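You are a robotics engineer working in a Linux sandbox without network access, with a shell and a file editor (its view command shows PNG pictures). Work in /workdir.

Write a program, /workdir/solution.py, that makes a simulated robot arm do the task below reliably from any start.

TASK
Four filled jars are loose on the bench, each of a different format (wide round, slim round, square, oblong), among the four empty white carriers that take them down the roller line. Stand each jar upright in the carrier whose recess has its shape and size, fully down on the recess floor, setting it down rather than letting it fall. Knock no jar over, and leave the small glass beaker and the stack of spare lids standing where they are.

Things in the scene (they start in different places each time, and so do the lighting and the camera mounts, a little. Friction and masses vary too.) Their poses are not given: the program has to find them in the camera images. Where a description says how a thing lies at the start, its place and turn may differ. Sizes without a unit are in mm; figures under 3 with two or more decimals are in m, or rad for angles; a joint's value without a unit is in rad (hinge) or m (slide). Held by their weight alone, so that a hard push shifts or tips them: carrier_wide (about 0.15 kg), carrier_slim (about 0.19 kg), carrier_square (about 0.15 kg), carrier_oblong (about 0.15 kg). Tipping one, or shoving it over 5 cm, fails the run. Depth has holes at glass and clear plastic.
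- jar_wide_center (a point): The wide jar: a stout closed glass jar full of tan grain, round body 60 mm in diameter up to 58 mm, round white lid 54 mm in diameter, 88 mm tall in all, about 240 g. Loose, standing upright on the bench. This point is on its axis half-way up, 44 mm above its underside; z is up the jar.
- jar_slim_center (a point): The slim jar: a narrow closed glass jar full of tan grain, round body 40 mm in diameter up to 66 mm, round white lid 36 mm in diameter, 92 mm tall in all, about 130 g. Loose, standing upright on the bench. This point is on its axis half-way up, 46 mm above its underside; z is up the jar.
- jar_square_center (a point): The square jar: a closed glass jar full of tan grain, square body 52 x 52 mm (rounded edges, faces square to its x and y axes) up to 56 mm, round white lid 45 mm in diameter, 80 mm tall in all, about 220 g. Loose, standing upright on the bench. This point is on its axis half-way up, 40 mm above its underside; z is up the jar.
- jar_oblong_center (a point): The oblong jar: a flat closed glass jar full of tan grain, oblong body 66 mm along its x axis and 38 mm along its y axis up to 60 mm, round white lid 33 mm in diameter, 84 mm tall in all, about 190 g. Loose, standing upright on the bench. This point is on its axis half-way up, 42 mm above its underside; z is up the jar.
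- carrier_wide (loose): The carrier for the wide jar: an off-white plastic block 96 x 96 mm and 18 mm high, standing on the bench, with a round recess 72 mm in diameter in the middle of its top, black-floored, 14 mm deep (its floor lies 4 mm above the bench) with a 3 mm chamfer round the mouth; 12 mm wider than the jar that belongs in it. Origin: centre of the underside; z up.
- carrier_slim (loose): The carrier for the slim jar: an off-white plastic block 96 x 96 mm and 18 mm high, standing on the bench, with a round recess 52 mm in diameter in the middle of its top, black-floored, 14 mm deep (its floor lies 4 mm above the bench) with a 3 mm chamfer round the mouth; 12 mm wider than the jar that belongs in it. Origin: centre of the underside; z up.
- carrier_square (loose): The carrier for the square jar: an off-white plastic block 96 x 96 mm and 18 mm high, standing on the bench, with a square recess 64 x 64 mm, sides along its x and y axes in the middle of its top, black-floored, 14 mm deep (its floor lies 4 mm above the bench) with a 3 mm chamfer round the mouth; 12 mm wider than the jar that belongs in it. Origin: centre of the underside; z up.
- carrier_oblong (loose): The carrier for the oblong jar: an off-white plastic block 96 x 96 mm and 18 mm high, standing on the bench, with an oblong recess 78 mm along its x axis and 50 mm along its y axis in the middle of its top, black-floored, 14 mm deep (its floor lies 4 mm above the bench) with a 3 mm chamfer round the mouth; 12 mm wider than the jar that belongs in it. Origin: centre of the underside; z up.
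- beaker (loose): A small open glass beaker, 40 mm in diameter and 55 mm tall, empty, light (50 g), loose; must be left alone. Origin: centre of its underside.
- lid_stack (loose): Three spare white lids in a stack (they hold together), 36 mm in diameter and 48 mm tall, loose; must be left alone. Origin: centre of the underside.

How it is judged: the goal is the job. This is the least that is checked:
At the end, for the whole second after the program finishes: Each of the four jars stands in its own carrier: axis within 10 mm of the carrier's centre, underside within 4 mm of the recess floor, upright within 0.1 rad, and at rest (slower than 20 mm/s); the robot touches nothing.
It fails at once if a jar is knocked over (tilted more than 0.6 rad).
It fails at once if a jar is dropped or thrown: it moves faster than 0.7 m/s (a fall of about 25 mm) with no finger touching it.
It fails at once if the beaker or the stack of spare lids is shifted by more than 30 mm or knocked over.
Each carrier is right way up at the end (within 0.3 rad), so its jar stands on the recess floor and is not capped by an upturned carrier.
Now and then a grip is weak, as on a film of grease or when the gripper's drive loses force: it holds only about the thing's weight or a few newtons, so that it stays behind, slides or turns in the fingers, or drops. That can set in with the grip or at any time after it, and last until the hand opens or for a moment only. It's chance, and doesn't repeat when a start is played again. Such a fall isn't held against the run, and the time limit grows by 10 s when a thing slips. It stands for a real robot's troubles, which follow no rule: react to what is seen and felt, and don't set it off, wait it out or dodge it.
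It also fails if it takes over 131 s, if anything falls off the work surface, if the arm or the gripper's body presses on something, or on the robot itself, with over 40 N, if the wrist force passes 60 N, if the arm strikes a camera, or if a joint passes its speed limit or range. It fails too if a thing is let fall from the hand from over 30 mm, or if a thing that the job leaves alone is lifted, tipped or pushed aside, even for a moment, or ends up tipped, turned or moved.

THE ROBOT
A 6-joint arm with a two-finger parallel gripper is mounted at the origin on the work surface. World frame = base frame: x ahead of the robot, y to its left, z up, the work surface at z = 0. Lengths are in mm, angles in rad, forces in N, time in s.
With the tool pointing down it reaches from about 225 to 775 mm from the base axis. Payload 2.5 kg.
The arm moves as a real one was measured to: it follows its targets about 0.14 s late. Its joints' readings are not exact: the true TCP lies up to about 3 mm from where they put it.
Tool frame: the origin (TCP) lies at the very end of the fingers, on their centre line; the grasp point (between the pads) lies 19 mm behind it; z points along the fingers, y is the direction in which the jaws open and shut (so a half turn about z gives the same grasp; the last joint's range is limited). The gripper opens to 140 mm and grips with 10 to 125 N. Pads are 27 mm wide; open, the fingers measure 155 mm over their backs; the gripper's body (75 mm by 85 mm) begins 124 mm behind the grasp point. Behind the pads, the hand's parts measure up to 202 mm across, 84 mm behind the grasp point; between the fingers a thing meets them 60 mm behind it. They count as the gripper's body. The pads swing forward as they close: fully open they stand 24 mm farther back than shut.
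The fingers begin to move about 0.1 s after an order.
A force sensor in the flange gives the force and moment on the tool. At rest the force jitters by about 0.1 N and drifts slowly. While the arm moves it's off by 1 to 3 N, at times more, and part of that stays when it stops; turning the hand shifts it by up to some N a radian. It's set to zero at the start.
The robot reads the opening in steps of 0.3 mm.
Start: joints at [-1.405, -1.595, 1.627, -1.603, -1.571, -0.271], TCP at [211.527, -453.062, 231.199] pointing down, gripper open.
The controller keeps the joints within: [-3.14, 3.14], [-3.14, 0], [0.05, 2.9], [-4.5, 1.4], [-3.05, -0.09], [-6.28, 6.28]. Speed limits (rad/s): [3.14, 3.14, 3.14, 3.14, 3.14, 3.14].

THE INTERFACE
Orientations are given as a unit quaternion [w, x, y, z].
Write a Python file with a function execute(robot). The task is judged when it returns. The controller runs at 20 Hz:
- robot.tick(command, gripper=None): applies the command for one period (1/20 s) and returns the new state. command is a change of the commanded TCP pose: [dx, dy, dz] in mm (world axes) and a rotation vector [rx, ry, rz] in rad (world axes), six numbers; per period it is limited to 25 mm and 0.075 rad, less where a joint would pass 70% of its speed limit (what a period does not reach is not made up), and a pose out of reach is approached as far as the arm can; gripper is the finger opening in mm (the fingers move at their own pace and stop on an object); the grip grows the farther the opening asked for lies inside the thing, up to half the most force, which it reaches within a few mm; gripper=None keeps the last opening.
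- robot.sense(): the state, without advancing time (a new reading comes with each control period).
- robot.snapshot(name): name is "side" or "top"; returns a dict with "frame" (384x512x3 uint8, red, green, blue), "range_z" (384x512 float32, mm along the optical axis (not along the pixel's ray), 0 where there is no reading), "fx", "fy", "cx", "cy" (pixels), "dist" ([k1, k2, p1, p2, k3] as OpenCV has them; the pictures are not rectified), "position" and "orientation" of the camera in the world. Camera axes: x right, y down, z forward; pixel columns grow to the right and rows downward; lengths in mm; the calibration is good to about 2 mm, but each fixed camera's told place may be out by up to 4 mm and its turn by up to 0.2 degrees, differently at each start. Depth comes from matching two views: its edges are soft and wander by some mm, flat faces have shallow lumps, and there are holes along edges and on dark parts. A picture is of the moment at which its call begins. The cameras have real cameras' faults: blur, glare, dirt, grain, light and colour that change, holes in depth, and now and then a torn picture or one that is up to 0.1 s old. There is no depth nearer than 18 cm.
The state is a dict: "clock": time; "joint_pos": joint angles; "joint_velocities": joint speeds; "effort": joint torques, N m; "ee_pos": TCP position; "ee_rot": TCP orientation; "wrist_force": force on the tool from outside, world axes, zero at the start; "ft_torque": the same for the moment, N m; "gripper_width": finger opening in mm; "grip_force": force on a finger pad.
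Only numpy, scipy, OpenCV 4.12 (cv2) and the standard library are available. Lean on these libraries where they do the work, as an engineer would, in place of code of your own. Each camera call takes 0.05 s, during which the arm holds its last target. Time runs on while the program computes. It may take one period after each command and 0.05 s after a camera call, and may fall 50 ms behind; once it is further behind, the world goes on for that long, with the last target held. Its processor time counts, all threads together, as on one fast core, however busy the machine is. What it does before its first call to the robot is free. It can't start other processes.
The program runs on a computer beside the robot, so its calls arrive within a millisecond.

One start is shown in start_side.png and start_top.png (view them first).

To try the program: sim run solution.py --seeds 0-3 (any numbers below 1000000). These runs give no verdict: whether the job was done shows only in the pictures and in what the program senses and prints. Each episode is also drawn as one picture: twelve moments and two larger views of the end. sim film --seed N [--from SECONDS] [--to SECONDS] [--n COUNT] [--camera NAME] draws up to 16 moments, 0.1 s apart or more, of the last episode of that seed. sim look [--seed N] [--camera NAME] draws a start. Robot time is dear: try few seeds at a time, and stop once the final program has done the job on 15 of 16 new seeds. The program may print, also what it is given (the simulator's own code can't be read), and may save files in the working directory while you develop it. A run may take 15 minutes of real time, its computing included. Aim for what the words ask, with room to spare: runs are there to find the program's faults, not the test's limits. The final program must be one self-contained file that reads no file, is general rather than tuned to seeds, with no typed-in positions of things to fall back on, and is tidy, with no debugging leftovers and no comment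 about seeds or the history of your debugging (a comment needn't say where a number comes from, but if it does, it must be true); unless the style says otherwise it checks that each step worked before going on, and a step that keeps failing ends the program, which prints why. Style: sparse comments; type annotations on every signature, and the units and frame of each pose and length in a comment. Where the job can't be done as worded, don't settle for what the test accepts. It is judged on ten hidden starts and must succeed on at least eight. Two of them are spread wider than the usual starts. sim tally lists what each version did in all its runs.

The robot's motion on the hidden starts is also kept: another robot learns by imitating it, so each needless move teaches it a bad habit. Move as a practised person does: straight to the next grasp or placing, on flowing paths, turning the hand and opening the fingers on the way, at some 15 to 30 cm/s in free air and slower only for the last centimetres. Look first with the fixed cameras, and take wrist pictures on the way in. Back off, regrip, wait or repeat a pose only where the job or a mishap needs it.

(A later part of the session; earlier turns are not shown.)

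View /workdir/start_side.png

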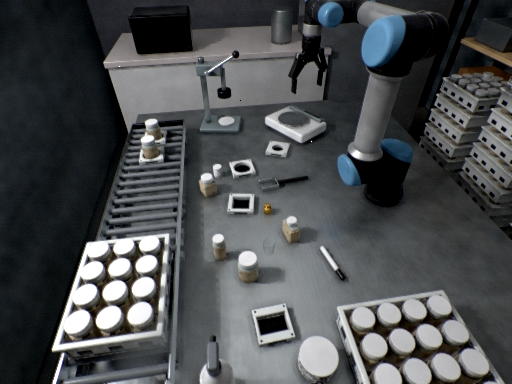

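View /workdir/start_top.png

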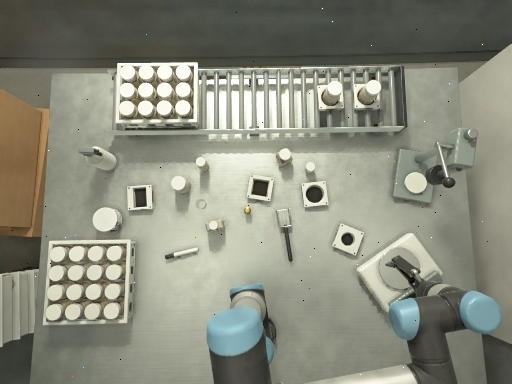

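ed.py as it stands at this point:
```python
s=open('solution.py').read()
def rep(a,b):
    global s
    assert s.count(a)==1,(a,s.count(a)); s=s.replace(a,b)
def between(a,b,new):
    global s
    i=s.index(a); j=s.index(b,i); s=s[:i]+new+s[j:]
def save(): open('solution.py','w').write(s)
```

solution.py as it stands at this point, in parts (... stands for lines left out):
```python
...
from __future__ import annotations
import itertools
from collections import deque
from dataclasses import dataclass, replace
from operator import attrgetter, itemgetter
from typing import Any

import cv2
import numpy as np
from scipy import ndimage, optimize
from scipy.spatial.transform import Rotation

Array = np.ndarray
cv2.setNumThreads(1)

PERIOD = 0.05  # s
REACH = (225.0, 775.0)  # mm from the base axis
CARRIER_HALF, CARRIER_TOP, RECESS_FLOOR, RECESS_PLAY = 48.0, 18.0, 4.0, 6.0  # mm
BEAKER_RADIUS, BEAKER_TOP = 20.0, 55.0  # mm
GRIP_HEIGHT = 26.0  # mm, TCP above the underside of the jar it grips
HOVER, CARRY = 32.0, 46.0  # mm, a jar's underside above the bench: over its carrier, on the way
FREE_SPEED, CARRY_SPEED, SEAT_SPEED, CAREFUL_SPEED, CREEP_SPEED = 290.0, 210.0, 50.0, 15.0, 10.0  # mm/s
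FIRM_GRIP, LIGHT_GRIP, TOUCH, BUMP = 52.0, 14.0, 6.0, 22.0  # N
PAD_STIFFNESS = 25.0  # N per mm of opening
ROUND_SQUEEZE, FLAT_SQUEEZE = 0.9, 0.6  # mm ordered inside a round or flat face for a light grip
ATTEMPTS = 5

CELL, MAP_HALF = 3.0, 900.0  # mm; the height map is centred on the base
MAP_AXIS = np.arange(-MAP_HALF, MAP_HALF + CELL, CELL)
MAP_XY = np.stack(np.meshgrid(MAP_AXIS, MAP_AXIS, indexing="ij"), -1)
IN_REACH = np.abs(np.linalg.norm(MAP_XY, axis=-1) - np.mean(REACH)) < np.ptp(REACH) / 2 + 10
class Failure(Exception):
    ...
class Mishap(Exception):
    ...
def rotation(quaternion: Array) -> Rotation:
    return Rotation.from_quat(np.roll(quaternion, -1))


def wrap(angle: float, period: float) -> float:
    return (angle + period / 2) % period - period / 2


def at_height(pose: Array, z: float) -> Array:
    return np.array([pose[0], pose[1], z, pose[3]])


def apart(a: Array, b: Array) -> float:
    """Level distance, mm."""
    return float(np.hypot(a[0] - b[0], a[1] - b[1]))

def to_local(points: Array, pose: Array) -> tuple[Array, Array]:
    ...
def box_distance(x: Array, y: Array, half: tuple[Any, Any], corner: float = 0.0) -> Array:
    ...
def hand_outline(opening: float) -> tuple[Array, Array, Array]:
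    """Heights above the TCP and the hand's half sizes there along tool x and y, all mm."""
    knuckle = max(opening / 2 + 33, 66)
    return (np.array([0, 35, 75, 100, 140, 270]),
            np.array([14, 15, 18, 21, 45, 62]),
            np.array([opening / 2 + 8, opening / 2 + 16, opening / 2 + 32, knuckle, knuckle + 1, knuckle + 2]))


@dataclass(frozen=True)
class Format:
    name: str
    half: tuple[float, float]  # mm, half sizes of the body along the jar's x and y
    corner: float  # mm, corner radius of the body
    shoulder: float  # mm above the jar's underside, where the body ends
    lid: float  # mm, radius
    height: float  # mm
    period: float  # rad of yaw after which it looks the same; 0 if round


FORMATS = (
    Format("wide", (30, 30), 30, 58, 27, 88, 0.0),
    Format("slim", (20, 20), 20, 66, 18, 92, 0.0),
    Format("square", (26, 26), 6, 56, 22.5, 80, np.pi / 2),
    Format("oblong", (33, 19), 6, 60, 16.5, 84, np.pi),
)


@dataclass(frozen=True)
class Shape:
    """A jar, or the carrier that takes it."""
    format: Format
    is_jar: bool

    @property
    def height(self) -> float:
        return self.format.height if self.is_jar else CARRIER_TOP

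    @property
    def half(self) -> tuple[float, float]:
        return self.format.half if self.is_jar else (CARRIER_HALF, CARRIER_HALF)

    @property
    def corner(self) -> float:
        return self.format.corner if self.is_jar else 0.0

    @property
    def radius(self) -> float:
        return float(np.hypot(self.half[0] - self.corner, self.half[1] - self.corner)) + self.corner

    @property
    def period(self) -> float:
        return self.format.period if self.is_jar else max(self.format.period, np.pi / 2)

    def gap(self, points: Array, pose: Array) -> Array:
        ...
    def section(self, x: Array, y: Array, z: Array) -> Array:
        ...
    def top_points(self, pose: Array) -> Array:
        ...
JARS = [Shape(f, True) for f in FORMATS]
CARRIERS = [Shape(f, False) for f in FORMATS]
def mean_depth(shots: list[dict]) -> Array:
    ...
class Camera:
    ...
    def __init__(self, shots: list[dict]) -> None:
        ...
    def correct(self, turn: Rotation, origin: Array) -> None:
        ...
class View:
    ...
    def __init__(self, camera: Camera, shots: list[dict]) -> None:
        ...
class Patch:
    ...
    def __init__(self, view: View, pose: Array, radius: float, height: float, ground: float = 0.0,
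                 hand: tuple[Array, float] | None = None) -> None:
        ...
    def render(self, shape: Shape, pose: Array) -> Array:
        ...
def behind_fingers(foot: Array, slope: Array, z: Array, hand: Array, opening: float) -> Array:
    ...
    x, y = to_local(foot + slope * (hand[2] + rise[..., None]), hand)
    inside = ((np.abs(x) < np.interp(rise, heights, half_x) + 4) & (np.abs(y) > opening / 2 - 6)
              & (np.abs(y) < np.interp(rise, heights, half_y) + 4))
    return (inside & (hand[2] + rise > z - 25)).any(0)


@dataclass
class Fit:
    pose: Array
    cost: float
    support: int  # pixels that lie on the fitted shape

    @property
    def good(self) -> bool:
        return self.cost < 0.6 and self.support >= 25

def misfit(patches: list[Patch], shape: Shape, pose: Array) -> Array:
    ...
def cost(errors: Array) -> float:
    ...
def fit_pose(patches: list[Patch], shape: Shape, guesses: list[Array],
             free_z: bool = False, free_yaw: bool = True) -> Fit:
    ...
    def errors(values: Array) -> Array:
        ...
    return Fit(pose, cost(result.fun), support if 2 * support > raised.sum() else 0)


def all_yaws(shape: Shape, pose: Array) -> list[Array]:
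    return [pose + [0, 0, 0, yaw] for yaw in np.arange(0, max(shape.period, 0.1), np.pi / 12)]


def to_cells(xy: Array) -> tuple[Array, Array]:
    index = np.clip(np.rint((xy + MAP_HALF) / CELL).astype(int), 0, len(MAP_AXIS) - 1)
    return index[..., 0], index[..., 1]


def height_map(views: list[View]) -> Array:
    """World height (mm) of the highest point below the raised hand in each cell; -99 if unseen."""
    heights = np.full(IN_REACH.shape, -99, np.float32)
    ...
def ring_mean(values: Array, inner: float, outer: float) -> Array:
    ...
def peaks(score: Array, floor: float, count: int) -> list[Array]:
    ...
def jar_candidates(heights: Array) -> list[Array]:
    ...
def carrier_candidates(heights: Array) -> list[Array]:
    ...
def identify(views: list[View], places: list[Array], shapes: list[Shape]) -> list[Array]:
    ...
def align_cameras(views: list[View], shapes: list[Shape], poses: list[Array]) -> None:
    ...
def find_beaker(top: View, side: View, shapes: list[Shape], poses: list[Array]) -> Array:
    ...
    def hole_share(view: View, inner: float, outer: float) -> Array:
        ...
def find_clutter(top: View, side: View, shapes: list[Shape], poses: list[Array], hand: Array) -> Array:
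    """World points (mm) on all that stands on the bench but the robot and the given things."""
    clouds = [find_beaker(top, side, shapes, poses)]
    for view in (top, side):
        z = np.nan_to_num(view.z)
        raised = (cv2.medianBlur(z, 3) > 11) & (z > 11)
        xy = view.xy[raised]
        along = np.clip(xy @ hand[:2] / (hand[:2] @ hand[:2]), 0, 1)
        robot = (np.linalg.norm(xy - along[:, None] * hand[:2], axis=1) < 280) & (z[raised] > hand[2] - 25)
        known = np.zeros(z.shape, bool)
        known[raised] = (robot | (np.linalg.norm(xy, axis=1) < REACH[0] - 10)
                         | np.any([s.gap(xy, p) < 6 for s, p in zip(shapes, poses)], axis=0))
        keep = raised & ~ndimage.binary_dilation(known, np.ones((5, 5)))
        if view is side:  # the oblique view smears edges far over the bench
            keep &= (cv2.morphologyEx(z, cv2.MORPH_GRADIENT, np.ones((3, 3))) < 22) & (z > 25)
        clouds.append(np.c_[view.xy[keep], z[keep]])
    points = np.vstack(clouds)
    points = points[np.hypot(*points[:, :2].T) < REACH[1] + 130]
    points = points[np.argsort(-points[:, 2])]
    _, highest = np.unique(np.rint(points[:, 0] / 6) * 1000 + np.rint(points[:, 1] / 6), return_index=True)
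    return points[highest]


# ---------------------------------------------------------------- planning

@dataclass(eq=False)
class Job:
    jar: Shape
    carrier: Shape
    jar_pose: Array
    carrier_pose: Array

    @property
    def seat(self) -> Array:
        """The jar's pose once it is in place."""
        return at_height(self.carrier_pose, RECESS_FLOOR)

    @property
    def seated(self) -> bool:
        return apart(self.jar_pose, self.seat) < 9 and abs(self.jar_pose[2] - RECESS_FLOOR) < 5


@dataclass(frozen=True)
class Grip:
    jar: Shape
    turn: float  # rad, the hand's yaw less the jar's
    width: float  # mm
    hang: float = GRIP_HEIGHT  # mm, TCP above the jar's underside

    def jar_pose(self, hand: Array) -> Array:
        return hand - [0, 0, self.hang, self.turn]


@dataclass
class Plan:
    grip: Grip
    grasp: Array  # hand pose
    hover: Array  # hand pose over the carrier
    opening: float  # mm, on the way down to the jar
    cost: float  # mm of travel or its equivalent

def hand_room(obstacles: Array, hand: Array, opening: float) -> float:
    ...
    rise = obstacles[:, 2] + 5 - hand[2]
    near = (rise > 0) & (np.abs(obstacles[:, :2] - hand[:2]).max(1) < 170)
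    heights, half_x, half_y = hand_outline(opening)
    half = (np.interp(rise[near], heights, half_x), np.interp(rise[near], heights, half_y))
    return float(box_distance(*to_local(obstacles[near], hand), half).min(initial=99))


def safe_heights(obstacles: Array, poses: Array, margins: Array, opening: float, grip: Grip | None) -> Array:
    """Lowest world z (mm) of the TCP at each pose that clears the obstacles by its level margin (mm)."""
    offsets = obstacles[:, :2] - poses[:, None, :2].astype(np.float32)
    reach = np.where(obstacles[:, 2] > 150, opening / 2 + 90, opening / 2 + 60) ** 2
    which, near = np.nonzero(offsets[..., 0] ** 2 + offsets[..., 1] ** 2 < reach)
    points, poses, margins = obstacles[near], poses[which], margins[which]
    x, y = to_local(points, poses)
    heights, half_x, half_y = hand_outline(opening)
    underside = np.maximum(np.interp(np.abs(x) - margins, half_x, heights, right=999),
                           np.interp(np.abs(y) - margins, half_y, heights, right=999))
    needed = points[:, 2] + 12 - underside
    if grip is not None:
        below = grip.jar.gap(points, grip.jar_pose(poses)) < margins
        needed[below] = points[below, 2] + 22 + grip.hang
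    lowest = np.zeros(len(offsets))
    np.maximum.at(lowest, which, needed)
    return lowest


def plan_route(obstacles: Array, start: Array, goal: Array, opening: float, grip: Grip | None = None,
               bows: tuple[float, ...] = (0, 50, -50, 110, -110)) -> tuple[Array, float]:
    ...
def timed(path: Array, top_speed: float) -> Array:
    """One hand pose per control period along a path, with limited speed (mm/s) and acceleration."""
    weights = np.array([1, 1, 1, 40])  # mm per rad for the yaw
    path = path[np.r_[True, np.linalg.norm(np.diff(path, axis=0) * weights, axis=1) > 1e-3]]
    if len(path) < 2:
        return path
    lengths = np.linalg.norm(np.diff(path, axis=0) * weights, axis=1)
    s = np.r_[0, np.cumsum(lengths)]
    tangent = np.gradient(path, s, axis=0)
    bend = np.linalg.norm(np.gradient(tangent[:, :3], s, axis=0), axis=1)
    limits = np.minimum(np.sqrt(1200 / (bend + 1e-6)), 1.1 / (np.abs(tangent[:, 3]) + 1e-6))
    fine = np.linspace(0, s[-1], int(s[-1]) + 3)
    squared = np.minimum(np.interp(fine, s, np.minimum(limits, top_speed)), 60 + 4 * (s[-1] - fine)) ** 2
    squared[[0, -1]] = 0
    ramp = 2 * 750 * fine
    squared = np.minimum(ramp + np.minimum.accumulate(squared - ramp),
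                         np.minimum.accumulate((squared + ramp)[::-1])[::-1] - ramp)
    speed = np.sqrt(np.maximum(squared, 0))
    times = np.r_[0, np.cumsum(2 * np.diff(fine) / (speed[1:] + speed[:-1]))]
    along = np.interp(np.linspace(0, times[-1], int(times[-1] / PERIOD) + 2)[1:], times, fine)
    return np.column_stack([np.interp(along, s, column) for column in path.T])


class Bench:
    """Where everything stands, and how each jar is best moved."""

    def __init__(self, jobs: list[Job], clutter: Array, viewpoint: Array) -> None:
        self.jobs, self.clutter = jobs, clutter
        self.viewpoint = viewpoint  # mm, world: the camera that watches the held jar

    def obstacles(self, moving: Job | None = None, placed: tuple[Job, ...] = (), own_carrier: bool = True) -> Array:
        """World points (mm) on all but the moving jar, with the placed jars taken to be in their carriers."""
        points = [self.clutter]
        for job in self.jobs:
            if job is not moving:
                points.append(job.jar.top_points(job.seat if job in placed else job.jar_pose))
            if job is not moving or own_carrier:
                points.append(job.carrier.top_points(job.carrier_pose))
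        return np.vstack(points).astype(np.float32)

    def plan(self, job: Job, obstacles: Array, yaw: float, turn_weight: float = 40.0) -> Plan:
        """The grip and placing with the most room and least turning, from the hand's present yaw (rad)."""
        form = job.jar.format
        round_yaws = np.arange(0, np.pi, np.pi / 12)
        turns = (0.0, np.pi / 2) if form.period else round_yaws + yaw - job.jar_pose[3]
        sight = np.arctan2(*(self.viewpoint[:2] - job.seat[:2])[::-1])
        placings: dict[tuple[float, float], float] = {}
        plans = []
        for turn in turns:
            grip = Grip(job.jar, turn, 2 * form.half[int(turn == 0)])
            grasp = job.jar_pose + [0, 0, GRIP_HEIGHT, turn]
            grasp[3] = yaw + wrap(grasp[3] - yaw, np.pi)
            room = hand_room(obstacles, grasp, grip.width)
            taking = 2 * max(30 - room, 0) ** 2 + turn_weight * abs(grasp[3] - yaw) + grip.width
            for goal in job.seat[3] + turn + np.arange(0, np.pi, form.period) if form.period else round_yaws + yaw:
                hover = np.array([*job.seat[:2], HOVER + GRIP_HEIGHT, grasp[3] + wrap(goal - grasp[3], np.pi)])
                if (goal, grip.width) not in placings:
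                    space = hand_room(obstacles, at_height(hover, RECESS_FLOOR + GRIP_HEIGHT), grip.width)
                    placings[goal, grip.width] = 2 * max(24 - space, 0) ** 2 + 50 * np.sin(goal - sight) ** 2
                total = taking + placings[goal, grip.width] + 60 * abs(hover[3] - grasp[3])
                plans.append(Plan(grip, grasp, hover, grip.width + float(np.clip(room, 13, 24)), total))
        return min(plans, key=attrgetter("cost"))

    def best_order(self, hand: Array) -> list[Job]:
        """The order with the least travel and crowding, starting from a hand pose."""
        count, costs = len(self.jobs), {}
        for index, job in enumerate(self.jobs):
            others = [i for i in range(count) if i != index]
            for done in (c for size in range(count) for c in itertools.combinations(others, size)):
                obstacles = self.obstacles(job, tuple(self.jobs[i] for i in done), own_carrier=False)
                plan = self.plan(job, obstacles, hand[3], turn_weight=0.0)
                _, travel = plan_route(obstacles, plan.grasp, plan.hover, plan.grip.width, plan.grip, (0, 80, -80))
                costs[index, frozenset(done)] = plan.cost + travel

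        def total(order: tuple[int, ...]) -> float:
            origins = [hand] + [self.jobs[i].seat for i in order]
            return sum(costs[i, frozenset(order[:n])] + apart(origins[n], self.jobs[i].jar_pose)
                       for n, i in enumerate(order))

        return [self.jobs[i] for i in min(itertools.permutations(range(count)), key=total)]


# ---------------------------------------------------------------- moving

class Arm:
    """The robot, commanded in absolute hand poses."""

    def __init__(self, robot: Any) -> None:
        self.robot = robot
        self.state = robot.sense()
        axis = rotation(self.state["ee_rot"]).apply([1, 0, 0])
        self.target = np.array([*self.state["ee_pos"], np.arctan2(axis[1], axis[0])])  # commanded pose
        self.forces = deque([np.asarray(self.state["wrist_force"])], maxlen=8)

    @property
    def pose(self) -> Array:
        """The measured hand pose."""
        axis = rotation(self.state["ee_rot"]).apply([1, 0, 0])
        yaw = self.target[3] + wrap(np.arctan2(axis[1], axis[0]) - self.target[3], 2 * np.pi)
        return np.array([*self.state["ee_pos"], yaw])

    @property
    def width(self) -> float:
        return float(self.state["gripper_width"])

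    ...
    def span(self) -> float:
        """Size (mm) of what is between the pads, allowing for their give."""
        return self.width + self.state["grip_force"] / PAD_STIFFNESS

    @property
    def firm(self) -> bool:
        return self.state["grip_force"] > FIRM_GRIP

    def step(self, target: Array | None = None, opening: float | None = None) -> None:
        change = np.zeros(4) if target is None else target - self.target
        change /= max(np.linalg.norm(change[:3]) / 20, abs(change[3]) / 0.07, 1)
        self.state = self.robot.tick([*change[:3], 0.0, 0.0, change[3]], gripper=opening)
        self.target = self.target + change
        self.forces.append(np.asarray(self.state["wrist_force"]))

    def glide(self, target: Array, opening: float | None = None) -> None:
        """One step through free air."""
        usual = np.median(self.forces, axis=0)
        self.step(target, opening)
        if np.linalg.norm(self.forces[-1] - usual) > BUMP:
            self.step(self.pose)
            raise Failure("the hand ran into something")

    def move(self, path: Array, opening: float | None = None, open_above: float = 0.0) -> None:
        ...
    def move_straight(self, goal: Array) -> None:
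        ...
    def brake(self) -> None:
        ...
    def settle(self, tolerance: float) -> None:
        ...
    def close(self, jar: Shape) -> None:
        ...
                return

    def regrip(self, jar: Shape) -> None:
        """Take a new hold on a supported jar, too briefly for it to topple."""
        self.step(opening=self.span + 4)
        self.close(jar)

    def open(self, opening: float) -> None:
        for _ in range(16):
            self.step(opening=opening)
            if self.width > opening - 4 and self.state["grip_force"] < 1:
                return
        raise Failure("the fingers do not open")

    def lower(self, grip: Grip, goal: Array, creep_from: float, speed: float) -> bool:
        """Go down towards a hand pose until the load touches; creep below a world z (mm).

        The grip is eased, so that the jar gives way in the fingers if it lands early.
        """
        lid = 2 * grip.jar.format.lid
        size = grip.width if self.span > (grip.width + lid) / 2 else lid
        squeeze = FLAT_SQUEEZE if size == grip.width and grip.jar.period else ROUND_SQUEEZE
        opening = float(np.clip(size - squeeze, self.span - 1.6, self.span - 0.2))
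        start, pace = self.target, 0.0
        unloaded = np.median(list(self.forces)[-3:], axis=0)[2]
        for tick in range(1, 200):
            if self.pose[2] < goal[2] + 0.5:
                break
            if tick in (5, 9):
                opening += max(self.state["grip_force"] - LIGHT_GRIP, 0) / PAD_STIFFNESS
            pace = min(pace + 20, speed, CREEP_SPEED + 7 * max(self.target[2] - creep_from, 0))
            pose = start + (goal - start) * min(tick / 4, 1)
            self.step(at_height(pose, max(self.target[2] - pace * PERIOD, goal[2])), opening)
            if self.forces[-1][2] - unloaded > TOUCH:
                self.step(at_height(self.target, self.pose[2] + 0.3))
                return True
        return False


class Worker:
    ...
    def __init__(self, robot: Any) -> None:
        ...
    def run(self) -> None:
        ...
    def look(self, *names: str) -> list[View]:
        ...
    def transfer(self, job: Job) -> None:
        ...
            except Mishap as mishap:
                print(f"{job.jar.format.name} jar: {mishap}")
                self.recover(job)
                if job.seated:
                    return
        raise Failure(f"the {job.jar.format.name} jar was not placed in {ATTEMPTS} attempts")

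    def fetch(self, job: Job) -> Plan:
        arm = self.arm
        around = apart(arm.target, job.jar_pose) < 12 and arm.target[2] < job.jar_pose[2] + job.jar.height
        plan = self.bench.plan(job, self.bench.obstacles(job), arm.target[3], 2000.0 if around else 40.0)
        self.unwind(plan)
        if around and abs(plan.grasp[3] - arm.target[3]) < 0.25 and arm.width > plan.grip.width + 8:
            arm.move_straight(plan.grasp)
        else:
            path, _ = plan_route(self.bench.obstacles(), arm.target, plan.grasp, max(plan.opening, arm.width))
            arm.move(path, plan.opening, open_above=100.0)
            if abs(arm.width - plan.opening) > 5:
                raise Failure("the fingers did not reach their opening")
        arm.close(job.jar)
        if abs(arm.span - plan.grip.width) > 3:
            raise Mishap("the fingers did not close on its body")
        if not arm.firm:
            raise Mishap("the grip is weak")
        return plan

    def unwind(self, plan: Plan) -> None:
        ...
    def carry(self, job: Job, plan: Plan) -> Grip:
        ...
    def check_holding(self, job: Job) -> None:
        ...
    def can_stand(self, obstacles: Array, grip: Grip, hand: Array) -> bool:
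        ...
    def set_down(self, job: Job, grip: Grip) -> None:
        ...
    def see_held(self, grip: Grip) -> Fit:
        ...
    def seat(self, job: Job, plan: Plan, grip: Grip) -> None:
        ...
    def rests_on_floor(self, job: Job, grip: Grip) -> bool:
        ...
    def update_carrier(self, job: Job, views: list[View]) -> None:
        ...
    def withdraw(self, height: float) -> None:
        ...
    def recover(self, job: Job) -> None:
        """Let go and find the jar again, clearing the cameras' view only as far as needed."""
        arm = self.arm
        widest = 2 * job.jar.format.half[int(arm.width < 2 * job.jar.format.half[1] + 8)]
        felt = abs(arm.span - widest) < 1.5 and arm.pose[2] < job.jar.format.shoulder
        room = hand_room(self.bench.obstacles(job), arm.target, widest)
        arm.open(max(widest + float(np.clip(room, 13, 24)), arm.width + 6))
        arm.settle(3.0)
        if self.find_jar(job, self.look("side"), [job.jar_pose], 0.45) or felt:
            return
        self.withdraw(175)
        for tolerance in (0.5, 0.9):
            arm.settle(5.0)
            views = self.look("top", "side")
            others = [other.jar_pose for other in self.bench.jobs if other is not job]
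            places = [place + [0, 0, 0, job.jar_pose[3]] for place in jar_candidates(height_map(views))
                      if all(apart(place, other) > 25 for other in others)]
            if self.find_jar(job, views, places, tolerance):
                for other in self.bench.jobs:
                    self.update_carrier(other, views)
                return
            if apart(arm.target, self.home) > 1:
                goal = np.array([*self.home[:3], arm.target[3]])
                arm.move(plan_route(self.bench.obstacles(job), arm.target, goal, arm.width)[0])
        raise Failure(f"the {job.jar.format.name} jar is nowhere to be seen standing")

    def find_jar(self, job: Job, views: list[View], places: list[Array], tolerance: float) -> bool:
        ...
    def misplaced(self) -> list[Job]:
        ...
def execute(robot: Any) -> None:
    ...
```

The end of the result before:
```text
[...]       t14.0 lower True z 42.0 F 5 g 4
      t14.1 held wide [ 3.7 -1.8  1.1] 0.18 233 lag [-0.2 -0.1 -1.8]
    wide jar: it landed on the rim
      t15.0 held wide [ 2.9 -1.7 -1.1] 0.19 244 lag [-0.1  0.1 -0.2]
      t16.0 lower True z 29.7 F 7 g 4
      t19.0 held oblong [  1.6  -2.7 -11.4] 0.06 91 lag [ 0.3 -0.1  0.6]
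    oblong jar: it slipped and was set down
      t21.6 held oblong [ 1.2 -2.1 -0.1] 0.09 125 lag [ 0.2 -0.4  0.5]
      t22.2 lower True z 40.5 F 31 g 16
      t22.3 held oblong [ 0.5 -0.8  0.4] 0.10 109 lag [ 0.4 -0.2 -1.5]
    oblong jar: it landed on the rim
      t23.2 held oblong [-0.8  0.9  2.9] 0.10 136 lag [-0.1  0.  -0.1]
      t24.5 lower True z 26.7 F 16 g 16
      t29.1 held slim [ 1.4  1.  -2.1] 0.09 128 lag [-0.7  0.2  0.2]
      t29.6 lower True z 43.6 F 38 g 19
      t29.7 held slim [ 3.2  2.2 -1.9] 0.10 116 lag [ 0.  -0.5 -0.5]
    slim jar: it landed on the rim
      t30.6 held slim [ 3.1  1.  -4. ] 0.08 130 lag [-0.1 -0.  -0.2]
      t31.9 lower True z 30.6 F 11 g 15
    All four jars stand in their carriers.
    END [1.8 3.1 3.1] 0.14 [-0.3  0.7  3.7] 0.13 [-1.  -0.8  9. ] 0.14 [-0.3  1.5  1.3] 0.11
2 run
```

```bash
cd /workdir; python3 - <<'E'
from ed import *
rep("    clouds = [find_beaker(top, side, shapes, poses)]\n","    clouds = []\n")
rep("    return points[highest]\n","""    points = points[highest]
    solid = KDTree(points).query_ball_point(points, 14, return_length=True) >= 3
    return np.vstack([points[solid], find_beaker(top, side, shapes, poses)])
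""")
rep("from scipy.spatial.transform","from scipy.spatial import KDTree\nfrom scipy.spatial.transform")
rep("abs(self.jar_pose[2] - RECESS_FLOOR) < 5","abs(self.jar_pose[2] - RECESS_FLOOR) < 7")
rep('opening += max(self.state["grip_force"] - LIGHT_GRIP, 0) / PAD_STIFFNESS','opening += max((self.state["grip_force"] - LIGHT_GRIP) / PAD_STIFFNESS, -0.3)')
rep("ROUND_SQUEEZE, FLAT_SQUEEZE = 0.9, 0.6","ROUND_SQUEEZE, FLAT_SQUEEZE = 0.95, 0.6")
rep('''        self.unwind(plan)
''','''        if plan.room < 0:
            raise Failure(f"there is no room for the fingers round the {job.jar.format.name} jar")
        self.unwind(plan)
''')
rep('''    opening: float  # mm, on the way down to the jar
    cost: float  # mm of travel or its equivalent
''','''    room: float  # mm, free beside the hand at the grasp
    cost: float  # mm of travel or its equivalent
''')
rep("Plan(grip, grasp, hover, grip.width + float(np.clip(room, 13, 24)), total)","Plan(grip, grasp, hover, room, total)")
rep('''            path, _ = plan_route(self.bench.obstacles(), arm.target, plan.grasp, max(plan.opening, arm.width))
            arm.move(path, plan.opening, open_above=100.0)
            if abs(arm.width - plan.opening) > 5:''','''            opening = clear_opening(plan.grip.width, plan.room)
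            path, _ = plan_route(self.bench.obstacles(), arm.target, plan.grasp, max(opening, arm.width))
            arm.move(path, opening, open_above=max(jar.height for jar in JARS) + 8)
            if abs(arm.width - opening) > 5:''')
rep("widest + float(np.clip(room, 13, 24))","clear_opening(widest, room)")
rep('''def safe_heights(''','''def clear_opening(width: float, room: float) -> float:
    """The opening (mm) that shares the room (mm) beside a jar of that width (mm) between jar and neighbour."""
    return width + float(np.clip(room, 13, 24))


def safe_heights(''')
# units and frames
rep('''    def height(self) -> float:
''','''    def height(self) -> float:  # mm
''')
rep("def half(self) -> tuple[float, float]:","def half(self) -> tuple[float, float]:  # mm, along its own x and y")
rep("def corner(self) -> float:","def corner(self) -> float:  # mm")
rep("def radius(self) -> float:","def radius(self) -> float:  # mm, of the circle round it")
rep("def period(self) -> float:","def period(self) -> float:  # rad")
rep("def width(self) -> float:","def width(self) -> float:  # mm")
rep("def at_height(pose: Array, z: float) -> Array:\n",'def at_height(pose: Array, z: float) -> Array:\n    """The same pose at another world z, mm."""\n')
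rep("class Fit:\n    pose: Array\n","class Fit:\n    pose: Array  # mm and rad, world\n")
rep("    jar_pose: Array\n    carrier_pose: Array\n","    jar_pose: Array  # mm and rad, world\n    carrier_pose: Array  # mm and rad, world\n")
rep("grasp: Array  # hand pose\n    hover: Array  # hand pose over the carrier","grasp: Array  # hand pose: mm and rad, world\n    hover: Array  # hand pose over the carrier: mm and rad, world")
rep("def to_cells(xy: Array) -> tuple[Array, Array]:\n",'def to_cells(xy: Array) -> tuple[Array, Array]:\n    """Map indices of world points, mm."""\n')
rep("self.jobs, self.clutter = jobs, clutter","self.jobs, self.clutter = jobs, clutter  # clutter: mm, world points")
rep('''    def open(self, opening: float) -> None:
''','''    def open(self, opening: float) -> None:
        """Let go, to an opening in mm."""
''')
rep('''opening: float | None = None) -> None:
        change =''','''opening: float | None = None) -> None:
        """One period towards a hand pose (world) and an opening (mm); None keeps either."""
        change =''')
rep('''    def fetch(self, job: Job) -> Plan:
''','''    def fetch(self, job: Job) -> Plan:
        """Go to the jar and grip its body."""
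''')
rep('''        """Go down towards a hand pose until the load touches; creep below a world z (mm).
''','''        """Go down towards a hand pose at a speed (mm/s), creeping below a world z (mm); True on touching.
''')
save()
E
sed -n '/^# -* moving/,$p' solution.py; wc -l solution.py; awk 'length>120' solution.py; sed -i 's/pl.opening/clear_opening(pl.grip.width,pl.room)/' t4.py; OMP_NUM_THREADS=1 python3 t4.py | cut -c1-200
```

```text
# ---------------------------------------------------------------- moving

class Arm:
    """The robot, commanded in absolute hand poses."""

    def __init__(self, robot: Any) -> None:
        self.robot = robot
        self.state = robot.sense()
        axis = rotation(self.state["ee_rot"]).apply([1, 0, 0])
        self.target = np.array([*self.state["ee_pos"], np.arctan2(axis[1], axis[0])])  # commanded pose
        self.forces = deque([np.asarray(self.state["wrist_force"])], maxlen=8)

    @property
    def pose(self) -> Array:
        """The measured hand pose."""
        axis = rotation(self.state["ee_rot"]).apply([1, 0, 0])
        yaw = self.target[3] + wrap(np.arctan2(axis[1], axis[0]) - self.target[3], 2 * np.pi)
        return np.array([*self.state["ee_pos"], yaw])

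    @property
    def width(self) -> float:  # mm
        return float(self.state["gripper_width"])

    @property
    def span(self) -> float:
        """Size (mm) of what is between the pads, allowing for their give."""
        return self.width + self.state["grip_force"] / PAD_STIFFNESS

    @property
    def firm(self) -> bool:
        return self.state["grip_force"] > FIRM_GRIP

    def step(self, target: Array | None = None, opening: float | None = None) -> None:
        """One period towards a hand pose (world) and an opening (mm); None keeps either."""
        change = np.zeros(4) if target is None else target - self.target
        change /= max(np.linalg.norm(change[:3]) / 20, abs(change[3]) / 0.07, 1)
        self.state = self.robot.tick([*change[:3], 0.0, 0.0, change[3]], gripper=opening)
        self.target = self.target + change
        self.forces.append(np.asarray(self.state["wrist_force"]))

    def glide(self, target: Array, opening: float | None = None) -> None:
        """One step through free air."""
        usual = np.median(self.forces, axis=0)
        self.step(target, opening)
        if np.linalg.norm(self.forces[-1] - usual) > BUMP:
            self.step(self.pose)
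            raise Failure("the hand ran into something")

    def move(self, path: Array, opening: float | None = None, open_above: float = 0.0) -> None:
        """Follow hand poses; the fingers go to the opening (mm) once the TCP is above open_above (mm)."""
        for pose in timed(path, FREE_SPEED):
            self.glide(pose, opening if pose[2] > open_above else None)

    def move_straight(self, goal: Array) -> None:
        self.move(np.linspace(self.target, goal, 8))

    def brake(self) -> None:
        """Stop short of the last target, which lies ahead of the arm."""
        self.step((self.target + self.pose) / 2)

    def settle(self, tolerance: float) -> None:
        """Let the arm come within a distance (mm) of its target."""
        for _ in range(10):
            if np.linalg.norm(self.pose[:3] - self.target[:3]) < tolerance:
                return
            self.step()
        self.target = self.pose  # a limit cut the command short

    def close(self, jar: Shape) -> None:
        """Grip with full force, ordering less than the lid's size so that a sliding jar is caught by it."""
        for tick in range(16):
            before = self.width
            self.step(opening=2 * jar.format.lid - 12)
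            if tick >= 3 and abs(self.width - before) < 0.6:
                return

    def regrip(self, jar: Shape) -> None:
        """Take a new hold on a supported jar, too briefly for it to topple."""
        self.step(opening=self.span + 4)
        self.close(jar)

    def open(self, opening: float) -> None:
        """Let go, to an opening in mm."""
        for _ in range(16):
            self.step(opening=opening)
            if self.width > opening - 4 and self.state["grip_force"] < 1:
                return
        raise Failure("the fingers do not open")

    def lower(self, grip: Grip, goal: Array, creep_from: float, speed: float) -> bool:
        """Go down towards a hand pose at a speed (mm/s), creeping below a world z (mm); True on touching.

        The grip is eased, so that the jar gives way in the fingers if it lands early.
        """
        lid = 2 * grip.jar.format.lid
        size = grip.width if self.span > (grip.width + lid) / 2 else lid
        squeeze = FLAT_SQUEEZE if size == grip.width and grip.jar.period else ROUND_SQUEEZE
        opening = float(np.clip(size - squeeze, self.span - 1.6, self.span - 0.2))
        start, pace = self.target, 0.0
        unloaded = np.median(list(self.forces)[-3:], axis=0)[2]
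        for tick in range(1, 200):
            if self.pose[2] < goal[2] + 0.5:
                break
            if tick in (5, 9):
                opening += max((self.state["grip_force"] - LIGHT_GRIP) / PAD_STIFFNESS, -0.3)
            pace = min(pace + 20, speed, CREEP_SPEED + 7 * max(self.target[2] - creep_from, 0))
            pose = start + (goal - start) * min(tick / 4, 1)
            self.step(at_height(pose, max(self.target[2] - pace * PERIOD, goal[2])), opening)
            if self.forces[-1][2] - unloaded > TOUCH:
                self.step(at_height(self.target, self.pose[2] + 0.3))
                return True
        return False


class Worker:
    """Looks, plans and moves the jars one by one."""

    def __init__(self, robot: Any) -> None:
        self.robot = robot
        self.arm = Arm(robot)
        self.home = self.arm.target.copy()  # hand pose that leaves the bench in view
        self.bias = np.zeros(2)  # mm, world: where the cameras last saw a held jar, less the TCP
        shots = {name: [robot.snapshot(name) for _ in range(4)] for name in ("top", "side")}
        self.cameras = {name: Camera(shots[name]) for name in shots}
        views = [View(self.cameras[name], shots[name]) for name in shots]
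        heights = height_map(views)
        jars = identify(views, jar_candidates(heights), JARS)
        carriers = identify(views, carrier_candidates(heights), CARRIERS)
        align_cameras(views, JARS + CARRIERS, jars + carriers)
        views = [View(self.cameras[name], shots[name]) for name in shots]
        jars, carriers = identify(views, jars, JARS), identify(views, carriers, CARRIERS)
        clutter = find_clutter(*views, JARS + CARRIERS, jars + carriers, self.home)
        jobs = [Job(*parts) for parts in zip(JARS, CARRIERS, jars, carriers)]
        self.bench = Bench(jobs, clutter, self.cameras["side"].origin)

    def run(self) -> None:
        pending = self.bench.best_order(self.arm.target)
        for _ in range(3):
            for job in pending:
                self.transfer(job)
            self.withdraw(130)
            pending = self.misplaced()
            if not pending:
                return
        raise Failure("jars keep ending up outside their recesses")

    def look(self, *names: str) -> list[View]:
        return [View(self.cameras[name], [self.robot.snapshot(name) for _ in range(2)]) for name in names]

    def transfer(self, job: Job) -> None:
        for _ in range(ATTEMPTS):
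            try:
                plan = self.fetch(job)
                self.seat(job, plan, self.carry(job, plan))
                return
            except Mishap as mishap:
                print(f"{job.jar.format.name} jar: {mishap}")
                self.recover(job)
                if job.seated:
                    return
        raise Failure(f"the {job.jar.format.name} jar was not placed in {ATTEMPTS} attempts")

    def fetch(self, job: Job) -> Plan:
        """Go to the jar and grip its body."""
        arm = self.arm
        around = apart(arm.target, job.jar_pose) < 12 and arm.target[2] < job.jar_pose[2] + job.jar.height
        plan = self.bench.plan(job, self.bench.obstacles(job), arm.target[3], 2000.0 if around else 40.0)
        if plan.room < 0:
            raise Failure(f"there is no room for the fingers round the {job.jar.format.name} jar")
        self.unwind(plan)
        if around and abs(plan.grasp[3] - arm.target[3]) < 0.25 and arm.width > plan.grip.width + 8:
            arm.move_straight(plan.grasp)
        else:
            opening = clear_opening(plan.grip.width, plan.room)
            path, _ = plan_route(self.bench.obstacles(), arm.target, plan.grasp, max(opening, arm.width))
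            arm.move(path, opening, open_above=max(jar.height for jar in JARS) + 8)
            if abs(arm.width - opening) > 5:
                raise Failure("the fingers did not reach their opening")
        arm.close(job.jar)
        if abs(arm.span - plan.grip.width) > 3:
            raise Mishap("the fingers did not close on its body")
        if not arm.firm:
            raise Mishap("the grip is weak")
        return plan

    def unwind(self, plan: Plan) -> None:
        """Take the same grip half a turn back if the last joint would come near its limit."""
        here = self.arm.pose
        for pose in (plan.grasp, plan.hover):
            swing = np.arctan2(pose[1], pose[0]) - np.arctan2(here[1], here[0])
            joint = self.arm.state["joint_pos"][5] + swing - (pose[3] - here[3])
            if abs(joint) > 5.6:
                plan.grasp[3] += np.sign(joint) * np.pi
                plan.hover[3] += np.sign(joint) * np.pi
                return

    def carry(self, job: Job, plan: Plan) -> Grip:
        """Bring the jar over its carrier. At any change in the grip, stop and look."""
        arm, grip, unsafe = self.arm, plan.grip, False
        obstacles, everything = self.bench.obstacles(job, own_carrier=False), self.bench.obstacles(job)
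        for _ in range(2 * ATTEMPTS):
            goal = at_height(plan.hover, HOVER + grip.hang) - [*self.bias, 0, 0]
            path, _ = plan_route(obstacles, arm.target, goal, grip.width, grip)
            firm, span = arm.firm, arm.span
            for pose in timed(path, CARRY_SPEED):
                arm.glide(pose)
                self.check_holding(job)
                if arm.firm != firm or abs(arm.span - span) > 2:
                    arm.brake()
                    break
                if unsafe and self.can_stand(everything, grip, pose):
                    break
            else:
                return grip
            arm.settle(3.0)
            fit = self.see_held(grip)
            self.check_holding(job)
            by_lid = arm.span < grip.width - 2
            if fit.good:
                grip = replace(grip, hang=arm.pose[2] - fit.pose[2])
            elif by_lid:
                grip = replace(grip, hang=job.jar.height - 8)
            unsafe |= by_lid or not (arm.firm and fit.good)
            underside = arm.pose[2] - grip.hang
            if unsafe and self.can_stand(everything, grip, arm.target):
                job.jar_pose = at_height(grip.jar_pose(arm.target), 0)
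                if not (fit.good and underside < 4):
                    self.set_down(job, grip)
                raise Mishap("it slipped and was set down")
            if not arm.firm and underside < CARRIER_TOP + 4:
                arm.regrip(grip.jar)  # it has come down on a carrier
            if apart(arm.target, goal) < 5:
                return grip
        raise Failure(f"the {job.jar.format.name} jar keeps slipping")

    def check_holding(self, job: Job) -> None:
        if self.arm.width < 2 * job.jar.format.lid - 8:
            job.jar_pose = at_height(self.arm.pose, 0)
            raise Mishap("it left the fingers")

    def can_stand(self, obstacles: Array, grip: Grip, hand: Array) -> bool:
        """Whether the jar could be put on the bench straight below a hand pose."""
        return (grip.jar.gap(obstacles, grip.jar_pose(hand)).min() > 3
                and hand_room(obstacles, at_height(hand, GRIP_HEIGHT), grip.width) > 8)

    def set_down(self, job: Job, grip: Grip) -> None:
        """Stand the jar on the bench below, however far it slides meanwhile."""
        arm, form = self.arm, job.jar.format
        if arm.target[2] > form.height + 5:
            arm.move_straight(at_height(arm.target, form.height + 5))
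            self.check_holding(job)
        # Fingers that are up by the lid may run into the shoulder, which does not give way.
        by_lid = arm.span < grip.width - 2 or grip.hang > form.shoulder - 5
        creep_from = form.height + 5 if by_lid else GRIP_HEIGHT + 2
        arm.lower(grip, at_height(arm.target, GRIP_HEIGHT - 2), creep_from, 2 * CAREFUL_SPEED)

    def see_held(self, grip: Grip) -> Fit:
        """Find the jar between the fingers in the side view."""
        view, = self.look("side")
        self.arm.state = self.robot.sense()
        expected = grip.jar_pose(self.arm.pose) + [*self.bias, 0, 0]
        hand = self.arm.pose + [*self.bias, 0, 0]
        patch = Patch(view, expected, grip.jar.radius, grip.jar.height, CARRIER_TOP + 6, (hand, grip.width))
        guesses = [at_height(expected, z) for z in np.linspace(expected[2], max(expected[2] - 56, 0), 8)]
        fit = fit_pose([patch], grip.jar, guesses, free_z=True, free_yaw=False)
        return fit if apart(fit.pose, expected) < 14 else replace(fit, support=0)

    def seat(self, job: Job, plan: Plan, grip: Grip) -> None:
        """Centre the jar over the recess by sight, then lower it until it is felt to land."""
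        arm = self.arm
        for _ in range(3):
            arm.step()
            goal, fit = arm.target.copy(), self.see_held(grip)
            self.check_holding(job)
            if fit.good:
                offset = fit.pose - arm.pose
                noise = np.clip(0.3 * (offset[:2] - self.bias), -1.5, 1.5)
                goal[:2] = job.seat[:2] - offset[:2] + noise
                if abs(offset[2] + grip.hang) > 4:
                    grip = replace(grip, hang=-offset[2])
                elif grip.hang == GRIP_HEIGHT:
                    self.bias = (self.bias + offset[:2]) / 2
            landing = RECESS_FLOOR + grip.hang
            goal[2] = max(landing - 7, CARRIER_TOP + 5)
            touched = arm.lower(grip, goal, landing + 2.5, SEAT_SPEED if grip.hang < 45 else CAREFUL_SPEED)
            job.jar_pose = np.array([*job.seat[:3], grip.jar_pose(arm.target)[3]])
            early = arm.pose[2] - landing
            if not touched:
                raise Mishap("it was not felt to land")
            if early < 6:
                arm.open(plan.grip.width + 14)
                return
            if self.rests_on_floor(job, grip):
                raise Mishap("it slid into the recess")
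            print(f"{job.jar.format.name} jar: it landed on the rim")
            arm.close(job.jar)
            arm.move_straight(at_height(arm.target, HOVER + grip.hang))
            arm.settle(1.5)
            self.update_carrier(job, self.look("side"))
        raise Failure(f"the {job.jar.format.name} jar does not go into its recess")

    def rests_on_floor(self, job: Job, grip: Grip) -> bool:
        fit = self.see_held(grip)
        return fit.good and replace(job, jar_pose=fit.pose).seated

    def update_carrier(self, job: Job, views: list[View]) -> None:
        patches = [Patch(view, job.carrier_pose, job.carrier.radius, CARRIER_TOP) for view in views]
        fit = fit_pose(patches, job.carrier, [job.carrier_pose])
        if fit.good and apart(fit.pose, job.carrier_pose) > 2:
            job.carrier_pose = fit.pose

    def withdraw(self, height: float) -> None:
        """Raise the open hand to a world z (mm)."""
        if self.arm.target[2] < height:
            self.arm.move_straight(at_height(self.arm.target, height))

    def recover(self, job: Job) -> None:
        """Let go and find the jar again, clearing the cameras' view only as far as needed."""
        arm = self.arm
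        widest = 2 * job.jar.format.half[int(arm.width < 2 * job.jar.format.half[1] + 8)]
        felt = abs(arm.span - widest) < 1.5 and arm.pose[2] < job.jar.format.shoulder
        room = hand_room(self.bench.obstacles(job), arm.target, widest)
        arm.open(max(clear_opening(widest, room), arm.width + 6))
        arm.settle(3.0)
        if self.find_jar(job, self.look("side"), [job.jar_pose], 0.45) or felt:
            return
        self.withdraw(175)
        for tolerance in (0.5, 0.9):
            arm.settle(5.0)
            views = self.look("top", "side")
            others = [other.jar_pose for other in self.bench.jobs if other is not job]
            places = [place + [0, 0, 0, job.jar_pose[3]] for place in jar_candidates(height_map(views))
                      if all(apart(place, other) > 25 for other in others)]
            if self.find_jar(job, views, places, tolerance):
                for other in self.bench.jobs:
                    self.update_carrier(other, views)
                return
            if apart(arm.target, self.home) > 1:
                goal = np.array([*self.home[:3], arm.target[3]])
                arm.move(plan_route(self.bench.obstacles(job), arm.target, goal, arm.width)[0])
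        raise Failure(f"the {job.jar.format.name} jar is nowhere to be seen standing")

    def find_jar(self, job: Job, views: list[View], places: list[Array], tolerance: float) -> bool:
        """Update the jar's pose if it stands at one of the given poses, on the bench or on a carrier."""
        fits = []
        for place in places:
            on_carrier = any(o.carrier.gap(place, o.carrier_pose) < job.jar.radius for o in self.bench.jobs)
            levels = (0, RECESS_FLOOR, CARRIER_TOP) if on_carrier else (0,)
            patches = [Patch(view, at_height(place, levels[-1]), job.jar.radius + 4, job.jar.height,
                             (CARRIER_TOP + 6) * on_carrier, (self.arm.pose, self.arm.width)) for view in views]
            guesses = [pose for z in levels for pose in all_yaws(job.jar, at_height(place, z))]
            fits.append(fit_pose(patches, job.jar, guesses, free_z=on_carrier))
        fits = [fit for fit in fits if fit.cost < tolerance and fit.support >= 25]
        if fits:
            job.jar_pose = min(fits, key=attrgetter("cost")).pose
            job.jar_pose[2] = max(job.jar_pose[2], 0)
        return bool(fits)

    def misplaced(self) -> list[Job]:
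        """The jobs whose jar is seen not to stand in its recess; a hidden jar keeps its felt landing."""
        views, wrong = self.look("top", "side"), []
        for job in self.bench.jobs:
            in_view = sum(len(Patch(view, job.seat, job.jar.radius, job.jar.height).z) for view in views) > 200
            if not in_view or self.find_jar(job, views, [job.seat], 0.6) and job.seated:
                continue
            self.update_carrier(job, views)
            self.recover(job)
            if not job.seated:
                print(f"{job.jar.format.name} jar: it is not in its recess")
                wrong.append(job)
        return wrong


def execute(robot: Any) -> None:
    try:
        Worker(robot).run()
        print("All four jars stand in their carriers.")
    except Failure as failure:
        print(f"Stopped: {failure}.")
1026 solution.py
0 1.06 0.40 T18.8 square w52 room 50/82 z231/46 (14,5ms) | oblong w66 room 87/99 z129/46 (30,3ms) | wide w60 room 75/73 z134/46 (28,28ms) | slim w40 room 27/40 z139/46 (25,9ms)
1 1.05 0.36 T20.1 wide w60 room 68/99 z231/46 (11,2ms) | oblong w66 room 32/99 z136/46 (21,18ms) | slim w40 room 26/81 z135/46 (36,12ms) | square w52 room 42/37 z138/46 (27,3ms)
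2 1.08 0.31 T15.8 square w52 room 86/99 z231/46 (10,3ms) | wide w60 room 99/65 z134/46 (24,3ms) | slim w40 room 56/52 z139/56 (26,9ms) | oblong w66 room 35/57 z135/46 (21,2ms)
3 1.05 0.38 T19.1 oblong w66 room 42/51 z231/46 (28,4ms) | square w52 room 79/92 z128/46 (15,4ms) | wide w60 room 50/93 z135/46 (30,2ms) | slim w40 room 63/99 z139/46 (22,13ms)
4 1.13 0.36 T17.2 square w52 room 34/57 z231/46 (13,2ms) | slim w40 room 72/99 z134/73 (25,25ms) | oblong w66 room 65/81 z136/46 (22,2ms) | wide w60 room 56/73 z134/82 (28,20ms)
5 1.18 0.40 T17.9 wide w60 room 73/97 z231/74 (11,21ms) | square w52 room 62/67 z135/46 (21,5ms) | oblong w38 room 79/91 z128/81 (18,23ms) | slim w40 room 31/99 z133/46 (17,6ms)
6 0.96 0.36 T16.9 oblong w38 room 34/97 z231/46 (16,6ms) | square w52 room 80/82 z128/46 (26,3ms) | slim w40 room 33/39 z134/46 (17,7ms) | wide w60 room 40/98 z138/46 (20,2ms)
7 1.09 0.35 T17.2 slim w40 room 99/99 z231/46 (7,2ms) | wide w60 room 32/40 z139/82 (36,14ms) | oblong w38 room 37/76 z136/46 (17,2ms) | square w52 room 43/91 z128/84 (17,27ms)
8 1.03 0.36 T17.4 square w52 room 73/63 z231/46 (10,2ms) | oblong w38 room 34/51 z128/46 (27,2ms) | wide w60 room 63/38 z134/46 (35,20ms) | slim w40 room 50/87 z138/84 (20,17ms)
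9 1.03 0.31 T16.6 oblong w38 room 56/50 z231/46 (12,2ms) | wide w60 room 43/64 z133/46 (22,3ms) | square w52 room 52/34 z135/46 (18,2ms) | slim w40 room 74/64 z135/87 (23,25ms)
10 0.97 0.45 T19.4 slim w40 room 59/91 z231/87 (3,28ms) | wide w60 room 31/55 z139/54 (30,17ms) | square w52 room 72/52 z134/46 (17,5ms) | oblong w66 room 50/66 z128/91 (16,30ms)
11 1.12 0.38 T20.6 square w52 room 44/64 z231/84 (12,29ms) | oblong w66 room 63/99 z129/46 (32,8ms) | slim w40 room 47/70 z135/46 (31,2ms) | wide w60 room 33/80 z138/46 (17,2ms)
12 0.92 0.43 T21.4 wide w60 room 41/55 z231/125 (13,24ms) | square w52 room 69/49 z135/46 (25,6ms) | slim w40 room 72/99 z133/46 (21,5ms) | oblong w66 room 92/35 z138/46 (17,4ms)
13 0.89 0.31 T17.4 wide w60 room 99/67 z231/46 (13,2ms) | slim w40 room 52/64 z139/46 (22,13ms) | oblong w66 room 31/67 z137/46 (27,2ms) | square w52 room 31/82 z128/64 (19,23ms)
14 1.00 0.39 T18.9 wide w60 room 99/56 z231/72 (10,25ms) | square w52 room 44/83 z137/46 (25,2ms) | slim w40 room 86/80 z133/46 (16,9ms) | oblong w38 room 43/73 z135/86 (19,13ms)
15 0.92 0.33 T18.9 square w52 room 70/65 z231/46 (8,5ms) | wide w60 room 67/43 z133/46 (17,3ms) | slim w40 room 41/62 z138/46 (17,4ms) | oblong w38 room 99/68 z138/46 (25,11ms)
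```

```bash
cd /workdir; python3 - <<'E'
import ed
from ed import *
ed.s=ed.s.replace("self.check_holding(job)","self.check_holding(job, grip)")
rep("def check_holding(self, job: Job) -> None:","def check_holding(self, job: Job, grip: Grip) -> None:")
rep("job.jar_pose = at_height(self.arm.pose, 0)","job.jar_pose = at_height(grip.jar_pose(self.arm.pose), 0)")
rep('''        widest = 2 * job.jar.format.half[int(arm.width < 2 * job.jar.format.half[1] + 8)]
''','''        lengthwise = abs(wrap(arm.target[3] - job.jar_pose[3], np.pi)) > np.pi / 4
        widest = 2 * job.jar.half[0 if lengthwise else 1]  # mm, the body's size between the fingers
''')
rep('''            arm.move_straight(plan.grasp)
''','''            centred = at_height(plan.grasp, arm.target[2])
            arm.move(np.vstack([np.linspace(arm.target, centred, 4), np.linspace(centred, plan.grasp, 8)]))
''')
rep("abs(grasp[3] - yaw) + grip.width","abs(grasp[3] - yaw) + 3 * grip.width")
rep("Take a new hold on a supported jar, too briefly for it to topple.","Take a new hold on a supported jar, letting go as briefly as possible.")
rep("# commanded pose","# mm and rad, world")
rep("# hand pose that leaves the bench in view","# mm and rad, world: leaves the bench in view")
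rep('"""The measured hand pose."""','"""The measured hand pose: mm and rad, world."""')
save()
E
rm -f data/r*; sim run solution.py --seeds 100-107 | sed 's/peaks (.*limit)://'
```

```text
seed 100: ran (28.65 s, 1.45 s of it while the program computed)
   {'wrist_N': 32.32, 'joint_speed': 0.31}
  printed:
    All four jars stand in their carriers.
seed 101: ran (30.61 s, 1.51 s of it while the program computed)
   {'wrist_N': 17.09, 'joint_speed': 0.44}
  printed:
    square jar: it slipped and was set down
    All four jars stand in their carriers.
seed 102: ran (31.84 s, 1.39 s of it while the program computed)
   {'wrist_N': 21.57, 'joint_speed': 0.26}
  printed:
    All four jars stand in their carriers.
seed 103: ran (32.44 s, 1.39 s of it while the program computed)
   {'wrist_N': 26.23, 'joint_speed': 0.28}
  printed:
    wide jar: it slipped and was set down
    All four jars stand in their carriers.
seed 104: ran (28.64 s, 1.29 s of it while the program computed)
   {'wrist_N': 25.24, 'joint_speed': 0.3}
  printed:
    All four jars stand in their carriers.
seed 105: ran (29.06 s, 1.46 s of it while the program computed)
   {'wrist_N': 26.49, 'joint_speed': 0.27}
  printed:
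    All four jars stand in their carriers.
seed 106: ran (24.8 s, 1.25 s of it while the program computed)
   {'wrist_N': 15.81, 'joint_speed': 0.46}
  printed:
    All four jars stand in their carriers.
seed 107: ran (28.04 s, 1.34 s of it while the program computed)
   {'wrist_N': 21.47, 'joint_speed': 0.31}
  printed:
    All four jars stand in their carriers.
seed 100 drawn, picture: /workdir/pics/film_53_100.png
seed 101 drawn, picture: /workdir/pics/film_53_101.png
seed 102 drawn, picture: /workdir/pics/film_53_102.png
seed 103 drawn, picture: /workdir/pics/film_53_103.png
seed 104 drawn, picture: /workdir/pics/film_53_104.png
seed 105 drawn, picture: /workdir/pics/film_53_105.png
seed 106 drawn, picture: /workdir/pics/film_53_106.png
seed 107 drawn, picture: /workdir/pics/film_53_107.png
8 run
```

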